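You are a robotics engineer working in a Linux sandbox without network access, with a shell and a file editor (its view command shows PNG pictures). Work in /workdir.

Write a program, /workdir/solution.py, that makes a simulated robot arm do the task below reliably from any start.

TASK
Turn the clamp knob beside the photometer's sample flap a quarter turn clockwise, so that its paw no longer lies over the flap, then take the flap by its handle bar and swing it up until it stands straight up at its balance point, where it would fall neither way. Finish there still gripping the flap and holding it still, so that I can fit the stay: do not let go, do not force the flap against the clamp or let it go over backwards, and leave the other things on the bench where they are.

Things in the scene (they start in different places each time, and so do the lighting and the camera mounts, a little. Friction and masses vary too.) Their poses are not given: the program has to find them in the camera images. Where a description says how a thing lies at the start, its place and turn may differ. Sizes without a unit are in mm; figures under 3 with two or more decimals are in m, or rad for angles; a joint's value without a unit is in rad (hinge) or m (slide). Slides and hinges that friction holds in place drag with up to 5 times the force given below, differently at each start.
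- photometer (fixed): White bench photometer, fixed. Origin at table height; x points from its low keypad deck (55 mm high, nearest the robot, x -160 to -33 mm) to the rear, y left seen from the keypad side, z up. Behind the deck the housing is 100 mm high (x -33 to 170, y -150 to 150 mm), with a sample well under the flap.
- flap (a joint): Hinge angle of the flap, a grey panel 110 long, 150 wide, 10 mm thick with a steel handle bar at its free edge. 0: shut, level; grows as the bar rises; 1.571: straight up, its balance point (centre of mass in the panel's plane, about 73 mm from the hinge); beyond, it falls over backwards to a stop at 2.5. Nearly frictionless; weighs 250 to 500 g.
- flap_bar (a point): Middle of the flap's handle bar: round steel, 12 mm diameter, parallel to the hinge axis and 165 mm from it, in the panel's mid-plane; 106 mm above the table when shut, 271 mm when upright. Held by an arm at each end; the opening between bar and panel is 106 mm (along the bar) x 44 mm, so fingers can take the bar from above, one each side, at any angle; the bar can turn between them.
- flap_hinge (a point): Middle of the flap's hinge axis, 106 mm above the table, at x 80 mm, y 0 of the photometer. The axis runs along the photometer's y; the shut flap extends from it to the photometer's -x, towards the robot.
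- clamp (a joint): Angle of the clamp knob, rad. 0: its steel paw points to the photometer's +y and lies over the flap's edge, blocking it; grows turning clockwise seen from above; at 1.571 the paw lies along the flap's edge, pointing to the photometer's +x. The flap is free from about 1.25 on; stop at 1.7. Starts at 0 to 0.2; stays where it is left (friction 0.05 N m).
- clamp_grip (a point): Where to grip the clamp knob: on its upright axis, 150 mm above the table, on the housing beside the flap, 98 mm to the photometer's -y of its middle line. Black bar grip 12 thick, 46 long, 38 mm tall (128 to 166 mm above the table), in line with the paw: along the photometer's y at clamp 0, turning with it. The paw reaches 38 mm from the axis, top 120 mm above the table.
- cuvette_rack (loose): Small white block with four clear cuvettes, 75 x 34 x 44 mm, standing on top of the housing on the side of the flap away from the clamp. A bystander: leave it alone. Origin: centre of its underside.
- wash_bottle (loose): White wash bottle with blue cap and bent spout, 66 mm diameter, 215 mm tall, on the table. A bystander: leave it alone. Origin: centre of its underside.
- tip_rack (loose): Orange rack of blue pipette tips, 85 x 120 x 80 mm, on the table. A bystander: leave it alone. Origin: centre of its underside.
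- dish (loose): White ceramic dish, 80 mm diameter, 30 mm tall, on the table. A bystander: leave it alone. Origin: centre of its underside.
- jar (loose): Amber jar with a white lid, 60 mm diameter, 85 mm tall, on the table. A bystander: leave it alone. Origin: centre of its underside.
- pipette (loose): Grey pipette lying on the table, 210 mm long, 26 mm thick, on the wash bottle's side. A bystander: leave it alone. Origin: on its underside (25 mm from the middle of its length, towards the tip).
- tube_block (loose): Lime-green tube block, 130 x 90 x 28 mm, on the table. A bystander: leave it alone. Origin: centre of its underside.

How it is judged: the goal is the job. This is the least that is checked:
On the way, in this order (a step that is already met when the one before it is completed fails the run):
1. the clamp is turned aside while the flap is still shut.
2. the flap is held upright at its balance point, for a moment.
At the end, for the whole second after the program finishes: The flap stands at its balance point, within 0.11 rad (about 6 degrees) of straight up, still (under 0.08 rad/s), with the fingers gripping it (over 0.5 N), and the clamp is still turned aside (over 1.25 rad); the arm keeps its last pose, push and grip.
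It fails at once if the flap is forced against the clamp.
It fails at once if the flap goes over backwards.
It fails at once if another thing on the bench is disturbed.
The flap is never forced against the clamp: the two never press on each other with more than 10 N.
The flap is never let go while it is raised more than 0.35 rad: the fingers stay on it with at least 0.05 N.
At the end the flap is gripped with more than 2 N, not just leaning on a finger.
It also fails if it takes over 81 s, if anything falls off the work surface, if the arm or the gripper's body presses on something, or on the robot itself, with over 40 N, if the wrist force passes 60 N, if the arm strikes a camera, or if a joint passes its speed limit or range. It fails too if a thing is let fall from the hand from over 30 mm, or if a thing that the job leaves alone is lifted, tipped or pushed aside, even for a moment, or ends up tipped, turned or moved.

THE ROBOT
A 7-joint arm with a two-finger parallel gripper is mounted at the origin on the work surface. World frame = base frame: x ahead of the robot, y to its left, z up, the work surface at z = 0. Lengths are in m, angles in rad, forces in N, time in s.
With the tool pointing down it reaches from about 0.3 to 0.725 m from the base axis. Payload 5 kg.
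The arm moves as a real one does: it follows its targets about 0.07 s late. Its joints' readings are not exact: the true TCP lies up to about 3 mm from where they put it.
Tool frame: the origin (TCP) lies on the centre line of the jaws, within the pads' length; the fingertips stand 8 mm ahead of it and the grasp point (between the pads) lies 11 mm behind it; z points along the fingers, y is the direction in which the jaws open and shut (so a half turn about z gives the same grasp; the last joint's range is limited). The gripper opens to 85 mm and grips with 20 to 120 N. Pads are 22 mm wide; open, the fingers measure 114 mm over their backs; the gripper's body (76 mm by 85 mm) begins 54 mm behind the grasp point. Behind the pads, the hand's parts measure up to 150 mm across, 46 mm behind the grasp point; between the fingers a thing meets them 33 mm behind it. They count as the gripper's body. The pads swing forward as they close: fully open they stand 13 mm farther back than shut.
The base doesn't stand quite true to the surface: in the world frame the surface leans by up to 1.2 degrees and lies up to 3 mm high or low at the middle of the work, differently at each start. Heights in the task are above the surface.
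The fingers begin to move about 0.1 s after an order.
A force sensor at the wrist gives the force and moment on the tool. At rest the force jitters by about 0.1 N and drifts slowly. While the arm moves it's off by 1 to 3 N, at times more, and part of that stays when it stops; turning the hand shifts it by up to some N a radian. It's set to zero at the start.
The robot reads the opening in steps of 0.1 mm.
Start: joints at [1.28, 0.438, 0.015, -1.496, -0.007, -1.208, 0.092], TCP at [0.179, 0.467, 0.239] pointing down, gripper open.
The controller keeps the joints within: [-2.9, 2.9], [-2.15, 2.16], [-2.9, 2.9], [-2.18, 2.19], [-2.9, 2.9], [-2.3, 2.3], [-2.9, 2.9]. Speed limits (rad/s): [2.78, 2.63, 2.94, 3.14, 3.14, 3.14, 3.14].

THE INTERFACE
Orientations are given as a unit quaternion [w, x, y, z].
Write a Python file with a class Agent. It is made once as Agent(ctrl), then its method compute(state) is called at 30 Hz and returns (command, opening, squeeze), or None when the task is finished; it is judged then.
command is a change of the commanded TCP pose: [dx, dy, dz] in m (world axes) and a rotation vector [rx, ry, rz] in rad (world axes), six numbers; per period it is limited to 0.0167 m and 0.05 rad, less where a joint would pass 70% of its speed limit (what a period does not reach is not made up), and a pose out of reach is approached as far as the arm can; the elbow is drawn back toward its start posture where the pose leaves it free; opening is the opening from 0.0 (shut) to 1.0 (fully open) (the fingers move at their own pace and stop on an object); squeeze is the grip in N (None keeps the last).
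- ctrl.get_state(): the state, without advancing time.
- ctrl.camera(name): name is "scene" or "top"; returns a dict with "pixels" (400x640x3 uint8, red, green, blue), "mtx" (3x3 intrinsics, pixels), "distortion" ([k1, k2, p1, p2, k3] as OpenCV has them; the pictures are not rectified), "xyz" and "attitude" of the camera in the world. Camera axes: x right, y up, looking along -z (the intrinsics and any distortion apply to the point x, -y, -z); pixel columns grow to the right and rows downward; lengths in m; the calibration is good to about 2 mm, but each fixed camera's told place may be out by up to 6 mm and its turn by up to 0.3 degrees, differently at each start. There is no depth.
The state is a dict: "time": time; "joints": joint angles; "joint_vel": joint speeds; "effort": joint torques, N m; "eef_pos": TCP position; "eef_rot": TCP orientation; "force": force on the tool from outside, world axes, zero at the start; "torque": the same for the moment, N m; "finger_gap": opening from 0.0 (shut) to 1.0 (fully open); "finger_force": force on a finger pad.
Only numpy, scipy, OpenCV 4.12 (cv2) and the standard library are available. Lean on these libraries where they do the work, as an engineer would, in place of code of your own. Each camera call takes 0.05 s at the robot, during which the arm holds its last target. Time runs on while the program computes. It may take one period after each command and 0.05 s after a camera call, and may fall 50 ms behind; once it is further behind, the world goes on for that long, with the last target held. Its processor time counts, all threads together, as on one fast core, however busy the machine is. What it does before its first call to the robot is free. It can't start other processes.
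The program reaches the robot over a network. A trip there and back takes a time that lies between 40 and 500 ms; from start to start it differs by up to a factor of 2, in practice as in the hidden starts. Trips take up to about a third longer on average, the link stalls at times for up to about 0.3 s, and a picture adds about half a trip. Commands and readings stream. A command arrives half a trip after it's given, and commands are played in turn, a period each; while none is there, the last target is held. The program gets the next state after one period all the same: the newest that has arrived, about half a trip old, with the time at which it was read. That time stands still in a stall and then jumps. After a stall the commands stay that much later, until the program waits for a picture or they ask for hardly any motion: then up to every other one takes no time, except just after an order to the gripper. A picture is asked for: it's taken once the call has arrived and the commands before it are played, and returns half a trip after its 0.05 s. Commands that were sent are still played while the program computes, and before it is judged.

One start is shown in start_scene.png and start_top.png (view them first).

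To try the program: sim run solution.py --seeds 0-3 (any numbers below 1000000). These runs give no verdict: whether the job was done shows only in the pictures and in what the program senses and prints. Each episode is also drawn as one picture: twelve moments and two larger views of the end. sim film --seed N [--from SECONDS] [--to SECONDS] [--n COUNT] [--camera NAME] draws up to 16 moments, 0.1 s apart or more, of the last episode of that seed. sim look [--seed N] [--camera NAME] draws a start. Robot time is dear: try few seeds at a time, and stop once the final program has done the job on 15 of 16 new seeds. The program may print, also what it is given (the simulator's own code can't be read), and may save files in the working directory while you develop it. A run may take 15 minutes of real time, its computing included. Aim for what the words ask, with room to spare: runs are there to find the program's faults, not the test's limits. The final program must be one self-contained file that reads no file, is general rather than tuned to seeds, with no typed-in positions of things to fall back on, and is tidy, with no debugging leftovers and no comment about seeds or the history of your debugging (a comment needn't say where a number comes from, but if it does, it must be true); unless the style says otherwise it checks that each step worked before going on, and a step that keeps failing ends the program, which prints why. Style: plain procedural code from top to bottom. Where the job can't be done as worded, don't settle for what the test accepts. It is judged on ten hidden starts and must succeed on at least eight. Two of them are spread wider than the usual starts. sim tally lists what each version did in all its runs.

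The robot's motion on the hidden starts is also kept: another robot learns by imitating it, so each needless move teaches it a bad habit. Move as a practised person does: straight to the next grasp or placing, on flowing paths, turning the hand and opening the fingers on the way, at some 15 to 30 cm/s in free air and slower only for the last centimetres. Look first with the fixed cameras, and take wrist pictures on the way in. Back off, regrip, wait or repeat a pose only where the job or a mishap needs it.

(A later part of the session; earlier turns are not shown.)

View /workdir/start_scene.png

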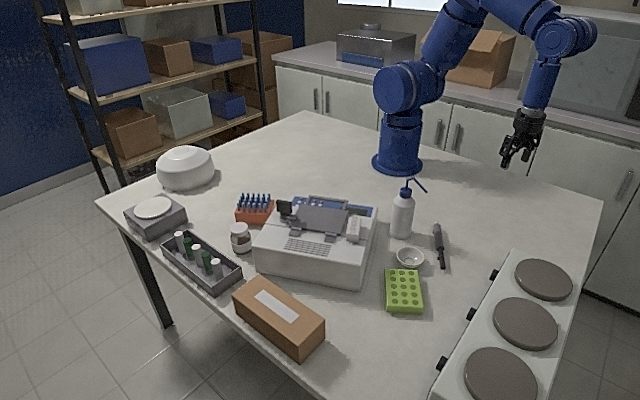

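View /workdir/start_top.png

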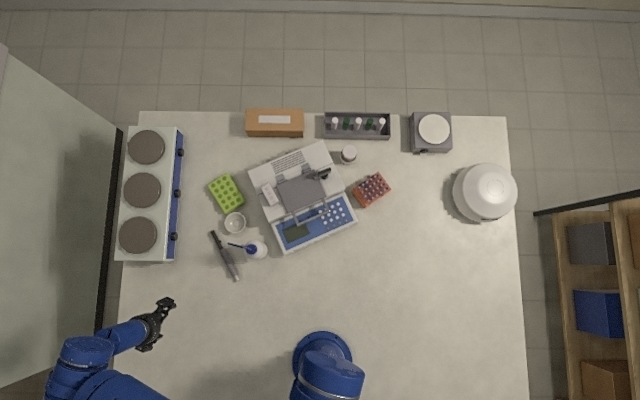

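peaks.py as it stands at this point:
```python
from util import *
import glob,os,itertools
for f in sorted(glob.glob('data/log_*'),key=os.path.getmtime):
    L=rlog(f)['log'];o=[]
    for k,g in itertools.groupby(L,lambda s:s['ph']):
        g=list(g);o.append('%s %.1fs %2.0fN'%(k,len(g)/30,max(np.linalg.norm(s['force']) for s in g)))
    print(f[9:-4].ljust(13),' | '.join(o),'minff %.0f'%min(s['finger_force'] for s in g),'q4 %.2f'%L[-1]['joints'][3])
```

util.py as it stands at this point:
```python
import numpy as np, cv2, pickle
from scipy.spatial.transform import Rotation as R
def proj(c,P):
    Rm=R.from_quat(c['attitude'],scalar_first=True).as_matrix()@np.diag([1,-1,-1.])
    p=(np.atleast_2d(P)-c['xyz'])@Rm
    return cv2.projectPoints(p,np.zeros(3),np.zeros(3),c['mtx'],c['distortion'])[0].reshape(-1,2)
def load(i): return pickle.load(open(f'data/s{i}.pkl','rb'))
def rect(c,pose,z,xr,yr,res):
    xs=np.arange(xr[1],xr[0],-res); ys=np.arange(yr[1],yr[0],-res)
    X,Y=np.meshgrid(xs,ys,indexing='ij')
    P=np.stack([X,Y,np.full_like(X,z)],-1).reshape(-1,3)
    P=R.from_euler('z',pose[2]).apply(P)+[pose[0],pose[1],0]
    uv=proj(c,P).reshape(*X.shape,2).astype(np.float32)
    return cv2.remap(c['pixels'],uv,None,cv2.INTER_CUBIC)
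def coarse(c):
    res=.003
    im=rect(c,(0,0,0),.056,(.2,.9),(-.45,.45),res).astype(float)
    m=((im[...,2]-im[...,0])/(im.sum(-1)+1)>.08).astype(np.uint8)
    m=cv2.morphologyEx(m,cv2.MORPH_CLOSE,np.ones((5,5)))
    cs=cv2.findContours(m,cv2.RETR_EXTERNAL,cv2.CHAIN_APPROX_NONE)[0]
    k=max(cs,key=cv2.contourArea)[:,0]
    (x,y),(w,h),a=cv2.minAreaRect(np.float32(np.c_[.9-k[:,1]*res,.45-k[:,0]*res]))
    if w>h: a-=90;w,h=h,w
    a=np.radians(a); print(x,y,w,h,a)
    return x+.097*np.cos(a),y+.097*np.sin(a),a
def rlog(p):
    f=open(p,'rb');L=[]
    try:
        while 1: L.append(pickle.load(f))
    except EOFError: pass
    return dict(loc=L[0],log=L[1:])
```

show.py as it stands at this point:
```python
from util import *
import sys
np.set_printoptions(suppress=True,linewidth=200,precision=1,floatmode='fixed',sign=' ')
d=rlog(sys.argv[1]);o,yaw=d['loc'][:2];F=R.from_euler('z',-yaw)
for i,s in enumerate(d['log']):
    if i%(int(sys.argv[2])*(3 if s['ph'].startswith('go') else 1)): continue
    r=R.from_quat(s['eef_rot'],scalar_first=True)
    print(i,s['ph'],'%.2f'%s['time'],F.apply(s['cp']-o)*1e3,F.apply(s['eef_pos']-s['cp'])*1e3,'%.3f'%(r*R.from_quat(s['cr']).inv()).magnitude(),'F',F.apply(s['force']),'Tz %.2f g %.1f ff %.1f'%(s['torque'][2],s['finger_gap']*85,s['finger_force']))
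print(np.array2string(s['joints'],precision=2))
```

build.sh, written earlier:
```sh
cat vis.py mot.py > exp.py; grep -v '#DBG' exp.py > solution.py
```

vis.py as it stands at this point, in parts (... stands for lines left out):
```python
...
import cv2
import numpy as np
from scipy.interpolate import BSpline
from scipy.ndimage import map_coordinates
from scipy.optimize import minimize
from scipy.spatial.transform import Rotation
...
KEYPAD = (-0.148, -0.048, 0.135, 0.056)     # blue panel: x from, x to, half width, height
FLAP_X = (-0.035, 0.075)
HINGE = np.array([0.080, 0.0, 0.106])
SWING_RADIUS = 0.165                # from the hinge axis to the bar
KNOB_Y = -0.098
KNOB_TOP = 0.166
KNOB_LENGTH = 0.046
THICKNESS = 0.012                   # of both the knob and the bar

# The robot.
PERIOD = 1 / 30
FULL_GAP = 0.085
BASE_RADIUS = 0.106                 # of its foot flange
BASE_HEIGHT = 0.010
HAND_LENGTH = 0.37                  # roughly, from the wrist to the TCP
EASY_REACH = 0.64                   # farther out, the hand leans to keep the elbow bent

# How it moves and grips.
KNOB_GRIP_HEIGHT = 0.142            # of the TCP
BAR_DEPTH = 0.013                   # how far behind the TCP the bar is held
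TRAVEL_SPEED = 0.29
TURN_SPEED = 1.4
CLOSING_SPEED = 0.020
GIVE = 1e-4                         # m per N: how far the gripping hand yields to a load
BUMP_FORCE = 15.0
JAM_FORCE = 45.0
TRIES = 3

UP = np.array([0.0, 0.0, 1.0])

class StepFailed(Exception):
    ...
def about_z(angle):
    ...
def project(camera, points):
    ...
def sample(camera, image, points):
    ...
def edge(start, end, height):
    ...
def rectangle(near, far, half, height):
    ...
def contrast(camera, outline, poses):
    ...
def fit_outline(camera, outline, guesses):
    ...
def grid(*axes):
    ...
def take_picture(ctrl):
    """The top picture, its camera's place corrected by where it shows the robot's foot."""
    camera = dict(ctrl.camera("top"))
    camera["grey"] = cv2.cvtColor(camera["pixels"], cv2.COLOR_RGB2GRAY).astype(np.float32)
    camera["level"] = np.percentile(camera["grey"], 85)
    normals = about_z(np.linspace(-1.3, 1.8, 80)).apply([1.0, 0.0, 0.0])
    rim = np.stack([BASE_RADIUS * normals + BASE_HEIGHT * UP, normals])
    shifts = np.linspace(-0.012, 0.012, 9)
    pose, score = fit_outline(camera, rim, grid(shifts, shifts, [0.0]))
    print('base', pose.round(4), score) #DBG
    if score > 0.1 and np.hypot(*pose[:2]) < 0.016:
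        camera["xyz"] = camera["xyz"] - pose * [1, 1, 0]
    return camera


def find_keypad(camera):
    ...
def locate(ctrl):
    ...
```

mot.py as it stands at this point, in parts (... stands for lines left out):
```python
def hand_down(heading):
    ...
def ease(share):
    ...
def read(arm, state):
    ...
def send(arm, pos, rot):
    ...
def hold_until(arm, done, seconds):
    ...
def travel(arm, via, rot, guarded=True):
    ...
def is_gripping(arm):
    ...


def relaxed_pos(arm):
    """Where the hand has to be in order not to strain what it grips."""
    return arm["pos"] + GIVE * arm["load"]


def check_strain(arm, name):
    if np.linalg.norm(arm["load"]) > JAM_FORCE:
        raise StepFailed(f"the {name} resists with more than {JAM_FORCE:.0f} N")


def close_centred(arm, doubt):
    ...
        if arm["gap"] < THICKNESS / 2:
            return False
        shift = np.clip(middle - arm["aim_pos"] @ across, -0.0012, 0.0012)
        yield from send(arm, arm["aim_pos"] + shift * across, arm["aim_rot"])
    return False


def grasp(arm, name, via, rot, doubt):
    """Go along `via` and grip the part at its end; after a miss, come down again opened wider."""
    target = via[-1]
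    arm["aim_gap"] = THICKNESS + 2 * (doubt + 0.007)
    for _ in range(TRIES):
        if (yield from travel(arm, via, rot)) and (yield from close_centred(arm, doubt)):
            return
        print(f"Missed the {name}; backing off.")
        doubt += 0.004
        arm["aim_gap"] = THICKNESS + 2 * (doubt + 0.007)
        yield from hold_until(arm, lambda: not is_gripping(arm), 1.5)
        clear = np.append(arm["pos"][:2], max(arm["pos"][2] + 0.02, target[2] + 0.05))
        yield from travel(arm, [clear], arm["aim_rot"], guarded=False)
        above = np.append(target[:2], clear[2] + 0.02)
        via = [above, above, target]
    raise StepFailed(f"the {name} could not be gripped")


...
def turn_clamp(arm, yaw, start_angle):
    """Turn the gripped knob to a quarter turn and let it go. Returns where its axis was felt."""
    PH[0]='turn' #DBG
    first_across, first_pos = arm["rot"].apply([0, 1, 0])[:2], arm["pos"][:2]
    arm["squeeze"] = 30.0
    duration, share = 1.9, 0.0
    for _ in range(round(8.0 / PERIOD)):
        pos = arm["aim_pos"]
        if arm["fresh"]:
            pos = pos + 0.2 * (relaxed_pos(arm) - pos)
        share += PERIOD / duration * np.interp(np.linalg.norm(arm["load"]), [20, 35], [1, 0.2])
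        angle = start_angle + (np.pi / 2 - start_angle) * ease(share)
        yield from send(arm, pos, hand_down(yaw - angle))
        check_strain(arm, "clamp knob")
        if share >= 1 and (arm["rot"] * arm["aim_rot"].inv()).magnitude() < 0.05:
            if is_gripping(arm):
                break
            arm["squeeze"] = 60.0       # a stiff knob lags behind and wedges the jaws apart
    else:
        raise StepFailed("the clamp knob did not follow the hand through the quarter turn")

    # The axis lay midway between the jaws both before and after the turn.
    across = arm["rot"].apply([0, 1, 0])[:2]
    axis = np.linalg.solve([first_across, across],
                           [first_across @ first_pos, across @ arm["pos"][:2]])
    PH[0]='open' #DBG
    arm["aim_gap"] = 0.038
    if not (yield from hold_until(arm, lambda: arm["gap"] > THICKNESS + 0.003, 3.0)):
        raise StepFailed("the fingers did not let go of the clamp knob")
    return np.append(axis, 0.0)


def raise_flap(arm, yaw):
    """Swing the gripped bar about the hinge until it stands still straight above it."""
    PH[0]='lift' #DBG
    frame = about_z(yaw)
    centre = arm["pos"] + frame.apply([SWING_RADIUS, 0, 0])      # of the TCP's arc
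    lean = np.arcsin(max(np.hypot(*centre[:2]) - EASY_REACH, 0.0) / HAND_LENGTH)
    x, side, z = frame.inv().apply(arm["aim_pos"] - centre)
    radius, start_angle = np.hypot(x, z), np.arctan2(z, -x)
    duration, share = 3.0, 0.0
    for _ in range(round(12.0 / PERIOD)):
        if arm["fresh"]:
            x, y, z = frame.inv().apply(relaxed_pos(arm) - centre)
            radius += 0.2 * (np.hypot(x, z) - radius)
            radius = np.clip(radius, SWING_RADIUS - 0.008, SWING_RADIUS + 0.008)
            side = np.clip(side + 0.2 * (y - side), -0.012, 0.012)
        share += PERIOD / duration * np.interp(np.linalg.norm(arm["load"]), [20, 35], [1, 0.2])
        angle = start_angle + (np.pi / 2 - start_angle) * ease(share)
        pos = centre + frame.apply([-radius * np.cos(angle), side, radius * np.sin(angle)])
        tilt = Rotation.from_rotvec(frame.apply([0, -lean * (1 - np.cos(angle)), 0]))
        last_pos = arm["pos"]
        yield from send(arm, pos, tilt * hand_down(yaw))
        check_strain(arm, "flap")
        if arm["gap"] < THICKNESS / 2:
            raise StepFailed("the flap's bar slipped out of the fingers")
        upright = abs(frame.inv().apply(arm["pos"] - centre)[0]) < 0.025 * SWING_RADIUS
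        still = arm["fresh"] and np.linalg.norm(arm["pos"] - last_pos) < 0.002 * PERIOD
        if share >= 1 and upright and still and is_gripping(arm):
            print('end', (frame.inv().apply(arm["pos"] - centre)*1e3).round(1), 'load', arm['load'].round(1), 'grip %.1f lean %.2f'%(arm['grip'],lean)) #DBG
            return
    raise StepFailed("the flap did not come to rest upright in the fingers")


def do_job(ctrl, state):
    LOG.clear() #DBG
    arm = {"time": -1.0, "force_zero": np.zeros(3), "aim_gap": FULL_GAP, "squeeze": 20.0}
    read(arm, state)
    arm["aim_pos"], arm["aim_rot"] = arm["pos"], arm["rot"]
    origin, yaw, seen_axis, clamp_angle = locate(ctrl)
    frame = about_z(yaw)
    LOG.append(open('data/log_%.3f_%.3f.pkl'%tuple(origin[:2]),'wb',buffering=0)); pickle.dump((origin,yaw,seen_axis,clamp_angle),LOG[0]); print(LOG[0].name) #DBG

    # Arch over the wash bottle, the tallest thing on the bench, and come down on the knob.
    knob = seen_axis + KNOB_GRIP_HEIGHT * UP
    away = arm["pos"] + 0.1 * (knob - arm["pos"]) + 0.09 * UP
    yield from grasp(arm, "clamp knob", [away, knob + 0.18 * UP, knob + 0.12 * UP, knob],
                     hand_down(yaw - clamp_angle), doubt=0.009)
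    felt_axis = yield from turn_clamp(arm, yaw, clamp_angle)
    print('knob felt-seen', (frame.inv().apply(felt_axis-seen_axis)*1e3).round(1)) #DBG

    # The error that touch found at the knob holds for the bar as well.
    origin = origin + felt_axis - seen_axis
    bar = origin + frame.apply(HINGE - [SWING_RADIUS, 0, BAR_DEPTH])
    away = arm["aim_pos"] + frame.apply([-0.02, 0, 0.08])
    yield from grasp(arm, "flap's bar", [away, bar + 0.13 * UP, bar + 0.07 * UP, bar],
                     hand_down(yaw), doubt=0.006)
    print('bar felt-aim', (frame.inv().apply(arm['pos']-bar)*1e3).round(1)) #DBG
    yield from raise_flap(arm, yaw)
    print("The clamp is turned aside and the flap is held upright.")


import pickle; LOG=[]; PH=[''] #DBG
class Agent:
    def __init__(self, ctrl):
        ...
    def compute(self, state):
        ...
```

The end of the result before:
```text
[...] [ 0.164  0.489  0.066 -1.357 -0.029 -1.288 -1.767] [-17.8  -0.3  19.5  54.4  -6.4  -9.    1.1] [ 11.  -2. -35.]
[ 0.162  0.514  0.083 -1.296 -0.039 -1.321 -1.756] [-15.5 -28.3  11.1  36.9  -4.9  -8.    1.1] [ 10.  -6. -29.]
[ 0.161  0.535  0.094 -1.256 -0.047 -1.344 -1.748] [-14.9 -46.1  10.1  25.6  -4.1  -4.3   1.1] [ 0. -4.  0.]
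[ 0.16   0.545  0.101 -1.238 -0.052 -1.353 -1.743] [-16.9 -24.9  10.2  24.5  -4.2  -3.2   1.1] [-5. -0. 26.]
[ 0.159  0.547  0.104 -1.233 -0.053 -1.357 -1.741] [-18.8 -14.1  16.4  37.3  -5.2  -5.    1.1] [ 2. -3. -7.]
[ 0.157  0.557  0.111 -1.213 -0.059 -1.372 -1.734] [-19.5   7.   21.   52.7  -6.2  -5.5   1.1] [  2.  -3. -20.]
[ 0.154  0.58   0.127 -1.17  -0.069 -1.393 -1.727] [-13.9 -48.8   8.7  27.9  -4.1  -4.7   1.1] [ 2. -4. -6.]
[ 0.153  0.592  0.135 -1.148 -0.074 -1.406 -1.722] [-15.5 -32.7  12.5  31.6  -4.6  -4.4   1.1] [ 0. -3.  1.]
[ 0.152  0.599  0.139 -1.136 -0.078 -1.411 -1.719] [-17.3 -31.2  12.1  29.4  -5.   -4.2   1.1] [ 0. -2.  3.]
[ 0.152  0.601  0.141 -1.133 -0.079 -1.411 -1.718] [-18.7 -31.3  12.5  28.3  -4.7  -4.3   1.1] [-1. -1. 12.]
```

```bash
cd /workdir; cat > k2.py <<'E'
import numpy as np
np.set_printoptions(suppress=True,linewidth=200,precision=3)
th=np.linspace(0,np.pi/2,11)
for tau,pw in((0,1),(.25,2),(.3,2),(.35,1)):
  print(tau,pw)
  for H in(.52,.58,.64,.70,.76):
    lean=np.arcsin(max(H-.64,0)/.35); t=lean+(max(tau,lean)-lean)*(1-th/(np.pi/2))**pw
    x=H-.165*np.cos(th)-.336*np.sin(t);z=.106+.165*np.sin(th)+.336*np.cos(t)-.331
    d=np.hypot(x,z);q2=np.arctan2(x,z)-np.arccos((.42**2+d*d-.34**2)/(2*.42*d));q4=np.arccos((d*d-.42**2-.34**2)/(2*.42*.34))
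    print(' ',H,np.diff(q2),q4[[0,-1]])
E
python3 k2.py
```

```text
0 1
  0.52 [-0.054 -0.039 -0.023 -0.007  0.008  0.022  0.034  0.043  0.051  0.058] [2.139 1.379]
  0.58 [-0.045 -0.032 -0.018 -0.003  0.011  0.025  0.037  0.047  0.056  0.064] [1.957 1.135]
  0.64 [-0.039 -0.026 -0.013  0.002  0.016  0.03   0.042  0.054  0.066  0.078] [1.761 0.825]
  0.7 [-0.039 -0.027 -0.013  0.001  0.015  0.029  0.042  0.054  0.066  0.078] [1.757 0.823]
  0.76 [-0.041 -0.029 -0.015 -0.001  0.013  0.027  0.04   0.052  0.064  0.076] [1.76  0.847]
0.25 2
  0.52 [-0.054 -0.029 -0.007  0.011  0.025  0.037  0.046  0.052  0.057  0.06 ] [2.386 1.379]
  0.58 [-0.041 -0.02  -0.002  0.014  0.028  0.039  0.049  0.056  0.062  0.066] [2.216 1.135]
  0.64 [-0.03  -0.013  0.004  0.019  0.032  0.044  0.055  0.064  0.072  0.08 ] [2.037 0.825]
  0.7 [-0.036 -0.023 -0.009  0.006  0.02   0.033  0.045  0.057  0.068  0.078] [1.846 0.823]
  0.76 [-0.041 -0.029 -0.015 -0.001  0.013  0.027  0.04   0.052  0.064  0.076] [1.76  0.847]
0.3 2
  0.52 [-0.059 -0.029 -0.005  0.014  0.028  0.04   0.048  0.054  0.058  0.06 ] [2.436 1.379]
  0.58 [-0.044 -0.02  -0.     0.017  0.031  0.042  0.051  0.058  0.063  0.066] [2.267 1.135]
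  0.64 [-0.032 -0.012  0.006  0.022  0.035  0.047  0.057  0.066  0.073  0.081] [2.09  0.825]
  0.7 [-0.036 -0.021 -0.007  0.008  0.022  0.036  0.048  0.059  0.069  0.079] [1.902 0.823]
  0.76 [-0.041 -0.029 -0.015 -0.001  0.013  0.027  0.04   0.052  0.064  0.076] [1.76  0.847]
0.35 1
  0.52 [-0.077 -0.047 -0.019  0.005  0.026  0.042  0.056  0.067  0.076  0.084] [2.485 1.379]
  0.58 [-0.059 -0.036 -0.013  0.008  0.027  0.044  0.058  0.07   0.081  0.092] [2.317 1.135]
  0.64 [-0.046 -0.027 -0.007  0.013  0.031  0.047  0.063  0.077  0.092  0.11 ] [2.142 0.825]
  0.7 [-0.042 -0.027 -0.011  0.005  0.022  0.037  0.051  0.065  0.078  0.094] [1.957 0.823]
  0.76 [-0.041 -0.029 -0.015 -0.001  0.013  0.027  0.04   0.052  0.064  0.076] [1.76  0.847]
```

```bash
cd /workdir; python3 - <<'E'
s=open('vis.py').read()
s=s.replace("BASE_HEIGHT = 0.010\n","").replace(" + BASE_HEIGHT * UP","").replace("BASE_RADIUS = 0.106","BASE_RADIUS = 0.107").replace("0.142 ","0.149 ").replace("BAR_DEPTH = 0.013","BAR_DEPTH = 0.014")
s=s.replace("TRAVEL_SPEED","SNUG_GAP = 0.0128                   # drives the knob without pinching it\nTRAVEL_SPEED").replace("yields to a load","yields sideways")
open('vis.py','w').write(s)
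s=open('mot.py').read()
a=s.index("def check_strain"); b=s.index("def grasp")
s=s[:a]+'''def close_centred(arm, doubt, final_gap):
    """Close gently on a fixed part up to `doubt` off centre, centring on it. True when done."""
    PH[0]='close' #DBG
    across = arm["aim_rot"].apply([0.0, 1.0, 0.0])
    middle = arm["aim_pos"] @ across
    arm["aim_gap"] = THICKNESS + 2 * doubt
    for _ in range(round(5.0 / PERIOD)):
        push = arm["load"] @ across
        if arm["fresh"]:
            if arm["grip"] > 0.5 and abs(push) > 2.0:
                # One finger touches first: the part's middle lies half the slack to its side.
                slack = arm["gap"] - THICKNESS
                if slack > 0.0015:
                    middle = arm["pos"] @ across + np.sign(push) * slack / 2
                else:
                    middle = relaxed_pos(arm) @ across
            if arm["aim_gap"] < THICKNESS - 0.001:
                arm["aim_gap"] = final_gap
            elif abs(push) < 10.0:
                arm["aim_gap"] = max(arm["aim_gap"] - CLOSING_SPEED * PERIOD, final_gap)
        if arm["gap"] < THICKNESS / 2:
            return False
        pinched = arm["aim_gap"] == 0 and is_gripping(arm) and arm["gap"] < THICKNESS + 0.0005
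        if (pinched or arm["gap"] < final_gap + 0.001) and abs(push) < 12.0:
            return True
        shift = np.clip(middle - arm["aim_pos"] @ across, -0.0012, 0.0012)
        yield from send(arm, arm["aim_pos"] + shift * across, arm["aim_rot"])
    return False


'''+s[b:]
s=s.replace("rot, doubt):","rot, doubt, final_gap):").replace('''        if (yield from travel(arm, via, rot)) and (yield from close_centred(arm, doubt)):
''','''        arrived = yield from travel(arm, via, rot)
        if arrived and (yield from close_centred(arm, doubt, final_gap)):
''').replace("doubt=0.009","doubt=0.008, final_gap=SNUG_GAP").replace("doubt=0.006","doubt=0.006, final_gap=0.0")
a=s.index('    arm["squeeze"] = 30.0'); b=s.index("    # The axis lay")
s=s[:a]+'''    end_angle = np.pi / 2 + 0.03        # the knob trails the hand by its play in the jaws
    duration, share, touches = 1.9, 0.0, 0
    arm["aim_gap"], arm["squeeze"] = SNUG_GAP, 30.0
    for _ in range(round(8.0 / PERIOD)):
        pos = arm["aim_pos"]
        if arm["fresh"] and arm["grip"] > 0.3:
            pos = pos + 0.2 * (relaxed_pos(arm) - pos) * [1, 1, 0]
            touches += 1
        if np.linalg.norm(arm["load"]) < JAM_FORCE:
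            share += PERIOD / duration
        angle = start_angle + (end_angle - start_angle) * ease(share)
        yield from send(arm, pos, hand_down(yaw - angle))
        if share >= 1 and (arm["rot"] * arm["aim_rot"].inv()).magnitude() < 0.08:
            if arm["gap"] < SNUG_GAP + 0.002:
                break
            arm["squeeze"] = 60.0       # a stiff knob has lagged and wedged the jaws apart
    else:
        raise StepFailed("the clamp knob did not follow the hand through the quarter turn")
    print('touches',touches) #DBG
    if touches < 10:
        raise StepFailed("the fingers did not feel the clamp knob while turning")

'''+s[b:]
s=s.replace('arm["aim_gap"] = 0.038','arm["aim_gap"], arm["squeeze"] = 0.038, 20.0')
a=s.index('    duration, share = 3.0'); b=s.index("        angle = start_angle + (np.pi / 2 - start_angle)")
s=s[:a]+'''    duration, share = 4.0, 0.0
    for _ in range(round(12.0 / PERIOD)):
        # Give way along the bar; along the radius it finds its own place by rolling on the pads.
        if arm["fresh"]:
            relaxed_side = frame.inv().apply(relaxed_pos(arm) - centre)[1]
            side = np.clip(side + 0.15 * (relaxed_side - side), -0.012, 0.012)
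        if np.linalg.norm(arm["load"]) < JAM_FORCE:
            share += PERIOD / duration
'''+s[b:]
s=s.replace('        check_strain(arm, "flap")\n','')
open('mot.py','w').write(s)
E
sh build.sh; rm data/log_*; sim run exp.py --seeds 3-7; python3 peaks.py
```

```text
seed 3: ran (16.37 s, 0.09 s of it while the program computed)
  peaks (forces smoothed over 0.04 s; joint_speed as a share of its limit): {'wrist_N': 22.98, 'joint_speed': 0.38}
  printed:
    base [ 0.0009 -0.0028  0.009 ] 0.2984674870967865
    body [ 0.5821 -0.01    0.3844] 0.277 knob [-0.0039 -0.0966 -0.0458  0.4714]
    data/log_0.582_-0.010.pkl
    touches 58
    knob felt-seen [2.3 0.5 0. ]
    bar felt-aim [-1.4  0.3 -0.2]
    end [  0.6  -0.4 173.2] load [-3.2  4.7  9.2] grip 20.6 lean 0.05
    The clamp is turned aside and the flap is held upright.
seed 4: ran (17.28 s, 0.08 s of it while the program computed)
  peaks (forces smoothed over 0.04 s; joint_speed as a share of its limit): {'wrist_N': 56.63, 'joint_speed': 0.38}
  printed:
    base [-0.0052  0.0029 -0.0141] 0.4110470712184906
    body [0.5084 0.0537 0.4284] 0.284 knob [-1.000e-04 -9.760e-02 -1.832e-01  4.252e-01]
    data/log_0.508_0.054.pkl
    touches 64
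    knob felt-seen [2.  2.6 0. ]
    bar felt-aim [-0.3  0.2  0.1]
    end [-1.000e-01  1.500e+00  1.714e+02] load [ 1.1 -5.6  3.2] grip 21.1 lean 0.00
    The clamp is turned aside and the flap is held upright.
seed 5: ran (16.36 s, 0.08 s of it while the program computed)
  peaks (forces smoothed over 0.04 s; joint_speed as a share of its limit): {'wrist_N': 28.97, 'joint_speed': 0.36}
  printed:
    base [ 0.0002  0.0028 -0.0047] 0.31062445044517517
    body [ 0.5046  0.1043 -0.0665] 0.274 knob [-0.0032 -0.1002 -0.0952  0.3705]
    data/log_0.505_0.104.pkl
    touches 60
    knob felt-seen [1.9 1.  0. ]
    bar felt-aim [-1.1  0.2 -0.1]
    end [  1.5  -1.6 168.8] load [-1.5 -3.1  6.5] grip 21.2 lean 0.00
    The clamp is turned aside and the flap is held upright.
seed 6: ran (16.87 s, 0.08 s of it while the program computed)
  peaks (forces smoothed over 0.04 s; joint_speed as a share of its limit): {'wrist_N': 55.11, 'joint_speed': 0.37}
  printed:
    base [-0.004  -0.0048  0.0168] 0.4066891372203827
    body [ 0.5602 -0.0482 -0.0705] 0.219 knob [ 0.0444 -0.0981 -0.0479  0.3761]
    data/log_0.560_-0.048.pkl
    touches 46
    knob felt-seen [-0.1 -2.7  0. ]
    bar felt-aim [-0.7  0.3  0.1]
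    end [  0.4   0.5 169.4] load [-2.  -7.4  2.7] grip 21.2 lean 0.00
    The clamp is turned aside and the flap is held upright.
seed 7: ran (16.18 s, 0.07 s of it while the program computed)
  peaks (forces smoothed over 0.04 s; joint_speed as a share of its limit): {'wrist_N': 40.03, 'joint_speed': 0.37}
  printed:
    base [-0.0003 -0.0025  0.0204] 0.32519036531448364
    body [0.5969 0.0746 0.1336] 0.254 knob [ 0.0057 -0.1001 -0.1109  0.4532]
    data/log_0.597_0.075.pkl
    touches 47
    knob felt-seen [ 5.1 -2.6  0. ]
    bar felt-aim [-4.2  0.1 -0.6]
    end [  0.4  -0.9 171.6] load [-0.5 -7.5  2. ] grip 20.8 lean 0.12
    The clamp is turned aside and the flap is held upright.
seed 3 drawn, picture: /workdir/pics/film_19_3.png
seed 4 drawn, picture: /workdir/pics/film_19_4.png
seed 5 drawn, picture: /workdir/pics/film_19_5.png
seed 6 drawn, picture: /workdir/pics/film_19_6.png
seed 7 drawn, picture: /workdir/pics/film_19_7.png
5 run
0.505_0.104   go 3.1s  3N | close 1.2s 17N | turn 2.0s 19N | open 0.4s 13N | go 2.2s  3N | close 1.0s 18N | lift 4.4s 30N minff 19 q4 -1.12
0.582_-0.010  go 3.6s  3N | close 1.0s 12N | turn 1.9s 23N | open 0.3s 14N | go 2.2s  2N | close 1.0s 17N | lift 4.4s 19N minff 19 q4 -0.90
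0.560_-0.048  go 3.7s  3N | close 1.1s  1N | turn 2.0s 19N | open 0.4s  9N | go 2.3s  3N | close 1.0s 12N | lift 4.6s 58N minff 19 q4 -0.91
0.508_0.054   go 3.3s  3N | close 1.4s 11N | turn 2.1s 25N | open 0.5s 18N | go 2.2s  3N | close 1.1s  8N | lift 4.6s 64N minff 19 q4 -1.15
0.597_0.075   go 3.4s  4N | close 1.0s 18N | turn 1.9s  8N | open 0.3s  7N | go 2.2s  2N | close 1.0s 42N | lift 4.5s 40N minff 19 q4 -0.91
```

```bash
cd /workdir; cat > lift.py <<'E'
from util import *
import sys
np.set_printoptions(suppress=True,linewidth=200,precision=3,floatmode='fixed',sign=' ')
d=rlog(sys.argv[1]);o,yaw=d['loc'][:2];F=R.from_euler('z',-yaw);L=[s for s in d['log'] if s['ph']=='lift'];c=F.apply(L[0]['eef_pos'])+[.165,0,0]
for s in L[::3]:
    x,y,z=F.apply(s['eef_pos'])-c;t=F.apply(R.from_quat(s['eef_rot'],scalar_first=True).apply([0,0,1]))
    print('%.2f th %.2f r %.1f y %.1f tilt %.3f'%(s['time'],np.arctan2(z,-x),1e3*np.hypot(x,z),y*1e3,t[0]),'F',F.apply(s['force']).astype(int),'ff %.0f'%s['finger_force'],s['joints'][:6],s['effort'][[1,3,5]].astype(int))
E
python3 lift.py data/log_0.508*; python3 lift.py data/log_0.560*;  python3 show.py data/log_0.597* 1 | grep close | tail -18
```

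View /workdir/pics/film_19_6.png

```text
11.17 th 0.00 r 165.0 y 0.0 tilt -0.000 F [-3  2  7] ff 21 [ 0.129  0.501  0.026 -1.919 -0.017 -0.723] [-11  29   1]
11.28 th 0.00 r 165.0 y 0.0 tilt -0.000 F [-6  2  5] ff 21 [ 0.132  0.502  0.021 -1.917 -0.014 -0.723] [-11  29   1]
11.38 th 0.00 r 164.9 y 0.0 tilt 0.000 F [-8  2  6] ff 21 [ 0.135  0.503  0.017 -1.916 -0.011 -0.723] [-12  29   1]
11.47 th -0.00 r 164.9 y 0.0 tilt 0.000 F [-8  3  7] ff 21 [ 0.138  0.504  0.014 -1.915 -0.008 -0.723] [-11  30   0]
11.57 th 0.00 r 165.0 y 0.0 tilt 0.001 F [-3  2  6] ff 21 [ 0.141  0.505  0.010 -1.914 -0.005 -0.723] [-18  25   1]
11.68 th 0.00 r 165.0 y 0.1 tilt 0.001 F [-1 -1 -2] ff 20 [ 0.143  0.505  0.006 -1.913 -0.003 -0.723] [-19  26   0]
11.78 th 0.00 r 164.9 y 0.0 tilt 0.002 F [-4  0 -2] ff 20 [ 0.146  0.505  0.003 -1.912 -0.000 -0.723] [-39  31  -3]
11.88 th 0.01 r 165.0 y 0.1 tilt 0.000 F [ 0 -2 -2] ff 20 [ 0.149  0.505 -0.001 -1.908  0.002 -0.729] [-76  27  -5]
11.97 th 0.02 r 165.1 y 0.2 tilt -0.003 F [ 4 -5 -3] ff 20 [ 0.151  0.504 -0.003 -1.903  0.004 -0.738] [-114   24   -6]
12.07 th 0.04 r 165.1 y 0.2 tilt -0.003 F [ 3 -4 -3] ff 20 [ 0.154  0.498 -0.006 -1.898  0.006 -0.749] [-98  25  -6]
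12.18 th 0.07 r 165.0 y 0.2 tilt -0.002 F [ 3 -3 -3] ff 20 [ 0.156  0.490 -0.009 -1.892  0.008 -0.762] [-94  26  -6]
12.28 th 0.11 r 165.0 y 0.2 tilt -0.002 F [ 3 -3 -3] ff 20 [ 0.158  0.481 -0.012 -1.885  0.009 -0.777] [-92  26  -6]
12.37 th 0.14 r 165.0 y 0.2 tilt -0.001 F [ 3 -4 -3] ff 20 [ 0.160  0.473 -0.014 -1.878  0.010 -0.793] [-92  27  -6]
12.47 th 0.18 r 164.9 y 0.2 tilt -0.001 F [ 4 -3 -4] ff 20 [ 0.162  0.463 -0.016 -1.866  0.011 -0.814] [-92  27  -6]
12.57 th 0.23 r 164.8 y 0.2 tilt -0.000 F [ 5 -2 -5] ff 20 [ 0.164  0.453 -0.017 -1.854  0.012 -0.834] [-88  28  -6]
12.68 th 0.27 r 164.7 y 0.2 tilt 0.000 F [ 6 -1 -4] ff 20 [ 0.166  0.445 -0.018 -1.841  0.012 -0.856] [-88  28  -7]
12.78 th 0.32 r 164.5 y 0.1 tilt 0.001 F [ 8 -3 -5] ff 20 [ 0.167  0.437 -0.018 -1.825  0.012 -0.879] [-88  28  -7]
12.88 th 0.37 r 164.3 y 0.1 tilt 0.002 F [ 9 -2 -6] ff 20 [ 0.169  0.430 -0.018 -1.807  0.012 -0.903] [-87  28  -8]
12.97 th 0.43 r 164.1 y 0.0 tilt 0.003 F [13  2 -9] ff 20 [ 0.171  0.424 -0.018 -1.788  0.012 -0.928] [-86  28  -8]
13.07 th 0.48 r 163.8 y -0.1 tilt 0.005 F [ 18   8 -12] ff 21 [ 0.172  0.419 -0.018 -1.768  0.012 -0.951] [-86  28 -10]
13.18 th 0.54 r 163.5 y -0.2 tilt 0.007 F [ 26  15 -19] ff 22 [ 0.174  0.416 -0.018 -1.742  0.013 -0.978] [-87  27 -11]
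13.27 th 0.59 r 163.2 y -0.2 tilt 0.009 F [ 28  15 -23] ff 22 [ 0.175  0.414 -0.017 -1.719  0.014 -1.001] [-88  27 -13]
13.38 th 0.66 r 162.8 y 0.1 tilt 0.011 F [ 30   5 -28] ff 22 [ 0.175  0.414 -0.013 -1.689  0.013 -1.029] [-83  27 -14]
13.47 th 0.73 r 162.5 y 0.3 tilt 0.015 F [ 30  -1 -33] ff 23 [ 0.175  0.414 -0.008 -1.661  0.013 -1.053] [-64  27 -16]
13.57 th 0.80 r 163.2 y 0.4 tilt 0.020 F [ 35  -1 -40] ff 22 [ 0.175  0.414 -0.003 -1.631  0.011 -1.078] [-32  28 -17]
13.67 th 0.85 r 165.5 y 0.6 tilt 0.019 F [ 28  -1 -35] ff 20 [ 0.175  0.414  0.002 -1.604  0.007 -1.105] [ -7  31 -14]
13.77 th 0.91 r 167.1 y 0.8 tilt 0.019 F [ 23  -3 -34] ff 19 [ 0.175  0.419  0.008 -1.573  0.004 -1.132] [ -9  33 -13]
13.88 th 0.97 r 167.6 y 1.0 tilt 0.017 F [ 21  -5 -34] ff 19 [ 0.175  0.428  0.015 -1.539 -0.001 -1.159] [-24  28 -12]
13.97 th 1.00 r 167.7 y 1.0 tilt 0.015 F [ 14  -6 -24] ff 19 [ 0.175  0.435  0.020 -1.517 -0.004 -1.175] [-39  20  -9]
14.07 th 1.01 r 167.7 y 1.0 tilt 0.012 F [ 16  -8 -30] ff 19 [ 0.175  0.438  0.020 -1.511 -0.004 -1.182] [ -6  52 -11]
14.18 th 1.05 r 168.6 y 1.2 tilt 0.012 F [ 19  -6 -36] ff 19 [ 0.175  0.444  0.024 -1.488 -0.006 -1.199] [ -4  45 -12]
14.28 th 1.11 r 169.0 y 1.3 tilt 0.013 F [ 13 -11 -29] ff 20 [ 0.175  0.456  0.034 -1.451 -0.012 -1.222] [-20  33 -10]
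14.38 th 1.16 r 169.2 y 1.4 tilt 0.011 F [  8  -9 -23] ff 20 [ 0.174  0.469  0.042 -1.418 -0.017 -1.244] [-22  36  -8]
14.47 th 1.21 r 169.5 y 1.4 tilt 0.009 F [  6  -8 -19] ff 20 [ 0.172  0.482  0.050 -1.387 -0.022 -1.265] [-20  38  -7]
14.57 th 1.25 r 169.9 y 1.4 tilt 0.008 F [  5  -7 -17] ff 20 [ 0.171  0.495  0.058 -1.356 -0.027 -1.284] [-20  37  -7]
14.68 th 1.30 r 170.2 y 1.4 tilt 0.008 F [  2  -6 -15] ff 20 [ 0.170  0.508  0.067 -1.326 -0.032 -1.301] [-21  37  -6]
14.77 th 1.34 r 170.4 y 1.4 tilt 0.007 F [  1  -7 -12] ff 20 [ 0.168  0.520  0.074 -1.300 -0.036 -1.316] [-21  36  -5]
14.88 th 1.38 r 170.6 y 1.4 tilt 0.007 F [ 1 -6 -8] ff 21 [ 0.167  0.534  0.082 -1.271 -0.042 -1.332] [-22  35  -5]
14.97 th 1.42 r 170.9 y 1.4 tilt 0.007 F [ 0 -5 -5] ff 21 [ 0.166  0.546  0.090 -1.246 -0.047 -1.345] [-22  34  -4]
15.07 th 1.45 r 171.1 y 1.5 tilt 0.007 F [-1 -5 -3] ff 21 [ 0.166  0.558  0.096 -1.224 -0.051 -1.356] [-23  33  -4]
15.18 th 1.48 r 171.2 y 1.5 tilt 0.007 F [-1 -5 -1] ff 21 [ 0.165  0.568  0.103 -1.204 -0.056 -1.366] [-24  33  -4]
15.28 th 1.51 r 171.4 y 1.5 tilt 0.007 F [-1 -6  1] ff 21 [ 0.164  0.577  0.108 -1.186 -0.060 -1.374] [-25  32  -4]
15.38 th 1.53 r 171.5 y 1.5 tilt 0.007 F [-1 -5  3] ff 21 [ 0.164  0.585  0.113 -1.172 -0.063 -1.381] [-26  31  -4]
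15.47 th 1.55 r 171.6 y 1.5 tilt 0.007 F [-1 -5  3] ff 21 [ 0.164  0.591  0.116 -1.160 -0.066 -1.386] [-27  30  -4]
15.57 th 1.56 r 171.5 y 1.5 tilt 0.007 F [-1 -6  2] ff 21 [ 0.163  0.596  0.119 -1.153 -0.068 -1.390] [-29  30  -4]
15.68 th 1.57 r 171.5 y 1.6 tilt 0.007 F [-1 -6  2] ff 21 [ 0.163  0.598  0.121 -1.148 -0.069 -1.392] [-30  30  -4]
15.78 th 1.57 r 171.4 y 1.6 tilt 0.007 F [ 0 -6  3] ff 21 [ 0.163  0.599  0.122 -1.147 -0.070 -1.392] [-31  29  -4]
10.77 th 0.00 r 165.0 y 0.0 tilt -0.001 F [-6  2  8] ff 21 [-0.052  0.566  0.066 -1.786 -0.048 -0.791] [-16  30   3]
10.87 th 0.00 r 164.9 y 0.0 tilt -0.001 F [-8  0  5] ff 20 [-0.049  0.567  0.062 -1.785 -0.045 -0.791] [-16  31   2]
10.97 th 0.00 r 165.0 y 0.0 tilt -0.001 F [-6  0  6] ff 20 [-0.046  0.568  0.058 -1.784 -0.042 -0.791] [-25  26   3]
11.07 th 0.00 r 165.1 y 0.1 tilt 0.000 F [ 5  0 -2] ff 20 [-0.043  0.568  0.054 -1.784 -0.039 -0.790] [-27  24   2]
11.17 th 0.00 r 165.0 y 0.1 tilt 0.001 F [ 0 -2 -2] ff 20 [-0.040  0.568  0.050 -1.783 -0.037 -0.791] [-38  26   0]
11.27 th 0.01 r 165.0 y 0.1 tilt 0.002 F [-1 -2 -2] ff 20 [-0.038  0.568  0.047 -1.782 -0.034 -0.791] [-68  32  -4]
11.37 th 0.01 r 165.1 y 0.1 tilt -0.001 F [ 3 -3 -3] ff 20 [-0.036  0.568  0.044 -1.777 -0.032 -0.798] [-111   26   -6]
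11.47 th 0.03 r 165.1 y 0.1 tilt -0.002 F [ 3 -3 -2] ff 20 [-0.034  0.565  0.042 -1.771 -0.029 -0.809] [-108   26   -6]
11.57 th 0.06 r 165.0 y 0.1 tilt -0.002 F [ 3 -3 -3] ff 20 [-0.033  0.558  0.039 -1.766 -0.027 -0.820] [-99  27  -6]
11.66 th 0.09 r 164.9 y 0.1 tilt -0.002 F [ 3 -3 -3] ff 20 [-0.031  0.552  0.037 -1.760 -0.025 -0.832] [-100   28   -6]
11.77 th 0.12 r 164.8 y 0.0 tilt -0.001 F [ 4 -3 -3] ff 20 [-0.030  0.544  0.035 -1.752 -0.023 -0.848] [-98  28  -6]
11.87 th 0.16 r 164.7 y 0.0 tilt -0.001 F [ 4 -2 -4] ff 20 [-0.029  0.536  0.034 -1.742 -0.021 -0.865] [-97  29  -6]
11.97 th 0.20 r 164.5 y -0.0 tilt -0.001 F [ 4 -3 -4] ff 20 [-0.029  0.529  0.033 -1.730 -0.020 -0.884] [-97  29  -6]
12.07 th 0.25 r 164.3 y -0.0 tilt -0.001 F [ 4 -3 -4] ff 20 [-0.028  0.521  0.032 -1.717 -0.019 -0.904] [-95  29  -6]
12.17 th 0.29 r 164.1 y -0.0 tilt -0.000 F [ 5 -3 -5] ff 20 [-0.028  0.515  0.032 -1.701 -0.019 -0.926] [-94  30  -7]
12.27 th 0.35 r 163.8 y -0.1 tilt 0.000 F [ 6 -5 -6] ff 21 [-0.028  0.509  0.032 -1.683 -0.019 -0.949] [-93  30  -7]
12.37 th 0.40 r 163.5 y -0.0 tilt 0.002 F [10 -8 -7] ff 21 [-0.028  0.504  0.032 -1.663 -0.019 -0.973] [-92  30  -8]
12.47 th 0.46 r 163.2 y -0.0 tilt 0.003 F [ 13 -10 -10] ff 21 [-0.028  0.500  0.032 -1.641 -0.019 -0.998] [-92  29  -9]
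12.57 th 0.51 r 162.8 y -0.1 tilt 0.005 F [ 17 -11 -14] ff 21 [-0.029  0.498  0.032 -1.616 -0.019 -1.022] [-92  28 -10]
12.67 th 0.57 r 162.4 y -0.4 tilt 0.008 F [ 21   0 -18] ff 21 [-0.031  0.498  0.033 -1.589 -0.019 -1.047] [-91  28 -12]
12.77 th 0.64 r 161.9 y -0.1 tilt 0.011 F [ 29 -13 -27] ff 22 [-0.034  0.498  0.037 -1.560 -0.019 -1.072] [-73  28 -15]
12.87 th 0.71 r 161.6 y -0.1 tilt 0.019 F [ 38  -9 -42] ff 23 [-0.039  0.498  0.042 -1.529 -0.021 -1.096] [-42  28 -18]
12.97 th 0.78 r 163.6 y 0.5 tilt 0.020 F [ 29  -6 -34] ff 20 [-0.043  0.498  0.048 -1.498 -0.023 -1.126] [-12  30 -15]
13.07 th 0.84 r 165.0 y 0.9 tilt 0.020 F [ 27  -6 -33] ff 19 [-0.047  0.503  0.055 -1.465 -0.026 -1.155] [-21  26 -13]
13.17 th 0.86 r 164.9 y 0.8 tilt 0.018 F [ 14  -3 -19] ff 20 [-0.050  0.508  0.058 -1.447 -0.028 -1.169] [-45  15  -9]
13.27 th 0.86 r 164.9 y 0.8 tilt 0.017 F [ 14  -2 -20] ff 20 [-0.050  0.508  0.058 -1.447 -0.028 -1.170] [-30  24 -10]
13.37 th 0.87 r 165.2 y 0.9 tilt 0.016 F [ 26  -5 -38] ff 20 [-0.050  0.510  0.059 -1.440 -0.028 -1.176] [-11  52 -15]
13.47 th 0.92 r 166.4 y 1.1 tilt 0.014 F [ 21  -6 -33] ff 19 [-0.052  0.517  0.064 -1.409 -0.032 -1.202] [-15  40 -12]
13.57 th 0.98 r 166.7 y 1.1 tilt 0.015 F [ 16  -9 -28] ff 19 [-0.057  0.529  0.073 -1.370 -0.038 -1.230] [-24  34 -10]
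13.67 th 1.03 r 166.8 y 1.1 tilt 0.013 F [  8  -9 -16] ff 20 [-0.062  0.541  0.081 -1.334 -0.043 -1.255] [-51  19  -7]
13.77 th 1.06 r 167.2 y 1.0 tilt 0.010 F [ 12  -6 -25] ff 19 [-0.066  0.550  0.087 -1.309 -0.046 -1.274] [-13  49  -9]
13.87 th 1.12 r 167.6 y 1.0 tilt 0.011 F [ 12  -9 -27] ff 19 [-0.070  0.563  0.097 -1.272 -0.053 -1.297] [-22  40  -9]
13.97 th 1.17 r 167.8 y 0.9 tilt 0.010 F [  6  -8 -21] ff 20 [-0.075  0.579  0.107 -1.233 -0.060 -1.322] [-28  38  -7]
14.07 th 1.22 r 168.1 y 0.8 tilt 0.009 F [  3  -7 -14] ff 20 [-0.080  0.594  0.117 -1.196 -0.066 -1.346] [-26  39  -6]
14.17 th 1.27 r 168.4 y 0.8 tilt 0.009 F [  2  -7 -11] ff 20 [-0.085  0.610  0.126 -1.160 -0.074 -1.367] [-25  38  -5]
14.27 th 1.31 r 168.7 y 0.7 tilt 0.009 F [ 0 -7 -9] ff 21 [-0.089  0.626  0.136 -1.124 -0.081 -1.388] [-26  37  -4]
14.37 th 1.36 r 168.9 y 0.7 tilt 0.009 F [ 0 -7 -4] ff 21 [-0.092  0.641  0.146 -1.091 -0.089 -1.407] [-26  36  -4]
14.47 th 1.40 r 169.2 y 0.6 tilt 0.009 F [-1 -7 -2] ff 21 [-0.095  0.656  0.155 -1.058 -0.096 -1.424] [-26  35  -4]
14.57 th 1.43 r 169.4 y 0.6 tilt 0.010 F [-1 -7  0] ff 21 [-0.098  0.671  0.164 -1.028 -0.104 -1.440] [-27  34  -4]
14.67 th 1.47 r 169.6 y 0.6 tilt 0.010 F [-2 -7  2] ff 21 [-0.101  0.684  0.173 -1.001 -0.111 -1.455] [-28  33  -4]
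14.77 th 1.50 r 169.8 y 0.5 tilt 0.010 F [-2 -7  4] ff 21 [-0.103  0.696  0.180 -0.976 -0.117 -1.467] [-29  32  -3]
14.87 th 1.52 r 169.7 y 0.5 tilt 0.011 F [-2 -7  2] ff 21 [-0.105  0.707  0.187 -0.955 -0.123 -1.478] [-32  32  -4]
14.97 th 1.54 r 169.6 y 0.5 tilt 0.010 F [-2 -7  2] ff 21 [-0.106  0.717  0.193 -0.938 -0.128 -1.487] [-35  31  -4]
15.07 th 1.56 r 169.5 y 0.5 tilt 0.010 F [-1 -7  2] ff 21 [-0.107  0.724  0.197 -0.925 -0.132 -1.493] [-37  30  -4]
15.17 th 1.57 r 169.5 y 0.5 tilt 0.010 F [-1 -7  2] ff 21 [-0.108  0.728  0.201 -0.916 -0.135 -1.498] [-39  30  -3]
15.27 th 1.57 r 169.4 y 0.5 tilt 0.010 F [-1 -7  3] ff 21 [-0.108  0.731  0.202 -0.912 -0.137 -1.500] [-40  29  -3]
279 close 9.62 [-79.9  -2.6  92.0] [-1.9  0.0  0.1] 0.003 F [-0.4  0.5  0.2] Tz -0.00 g 21.0 ff 0.0
280 close 9.66 [-79.9  -2.6  92.0] [-2.1  0.0  0.1] 0.003 F [-0.2  0.5  0.3] Tz -0.00 g 20.2 ff 0.0
281 close 9.69 [-79.9  -2.6  92.0] [-2.4  0.0 -0.0] 0.004 F [-0.5  0.4  0.1] Tz -0.01 g 19.5 ff 0.0
282 close 9.72 [-79.9  -2.6  92.0] [-2.5  0.0 -0.1] 0.004 F [-0.3  0.2  0.2] Tz -0.01 g 19.1 ff 0.0
283 close 9.76 [-79.9  -2.6  92.0] [-2.3  0.1 -0.1] 0.004 F [-0.4  0.2 -0.2] Tz -0.00 g 18.3 ff 0.0
284 close 9.78 [-79.9  -2.6  92.0] [-2.0  0.1 -0.1] 0.003 F [-0.2  0.5 -0.3] Tz 0.01 g 17.7 ff 0.0
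285 close 9.82 [-79.9  -2.6  92.0] [-1.6  0.2 -0.1] 0.003 F [-7.5  0.1  1.3] Tz 0.05 g 17.0 ff 3.7
286 close 9.85 [-81.1  -2.6  92.0] [-0.4  0.2 -0.2] 0.003 F [-16.3  -0.2   5.2] Tz 0.06 g 16.6 ff 8.4
287 close 9.89 [-82.3  -2.6  92.0] [ 0.4  0.2 -0.4] 0.004 F [-19.8   0.9  14.1] Tz 0.06 g 15.7 ff 9.7
288 close 9.93 [-83.5  -2.6  92.0] [ 1.3  0.1 -0.6] 0.005 F [-21.2   2.3  17.6] Tz 0.05 g 15.0 ff 10.2
289 close 9.96 [-83.7  -2.6  92.0] [ 1.2  0.1 -0.7] 0.005 F [-22.5   2.5  17.6] Tz 0.06 g 14.5 ff 11.0
290 close 9.99 [-83.7  -2.6  92.0] [ 0.9  0.1 -0.8] 0.006 F [-25.0   3.0  20.5] Tz 0.05 g 13.8 ff 12.3
291 close 10.03 [-83.7  -2.6  92.0] [ 0.7  0.1 -0.8] 0.006 F [-29.2   3.2  23.0] Tz 0.06 g 13.2 ff 14.4
292 close 10.06 [-84.9  -2.6  92.0] [ 1.6  0.1 -0.8] 0.006 F [-32.5   2.7  23.9] Tz 0.06 g 12.5 ff 16.0
293 close 10.09 [-86.1  -2.6  92.0] [ 2.5  0.1 -0.8] 0.006 F [-34.4   1.7  23.5] Tz 0.08 g 12.0 ff 17.0
294 close 10.12 [-87.0  -2.6  92.0] [ 3.2  0.1 -0.7] 0.007 F [-30.3   2.3  22.1] Tz 0.11 g 11.4 ff 20.4
295 close 10.16 [-86.9  -2.6  92.0] [ 2.8  0.1 -0.7] 0.006 F [-14.9   3.9  19.3] Tz 0.14 g 11.4 ff 19.4
296 close 10.19 [-85.7  -2.6  92.0] [ 1.6  0.1 -0.6] 0.006 F [-11.5   4.5  16.4] Tz 0.13 g 11.4 ff 19.5
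```

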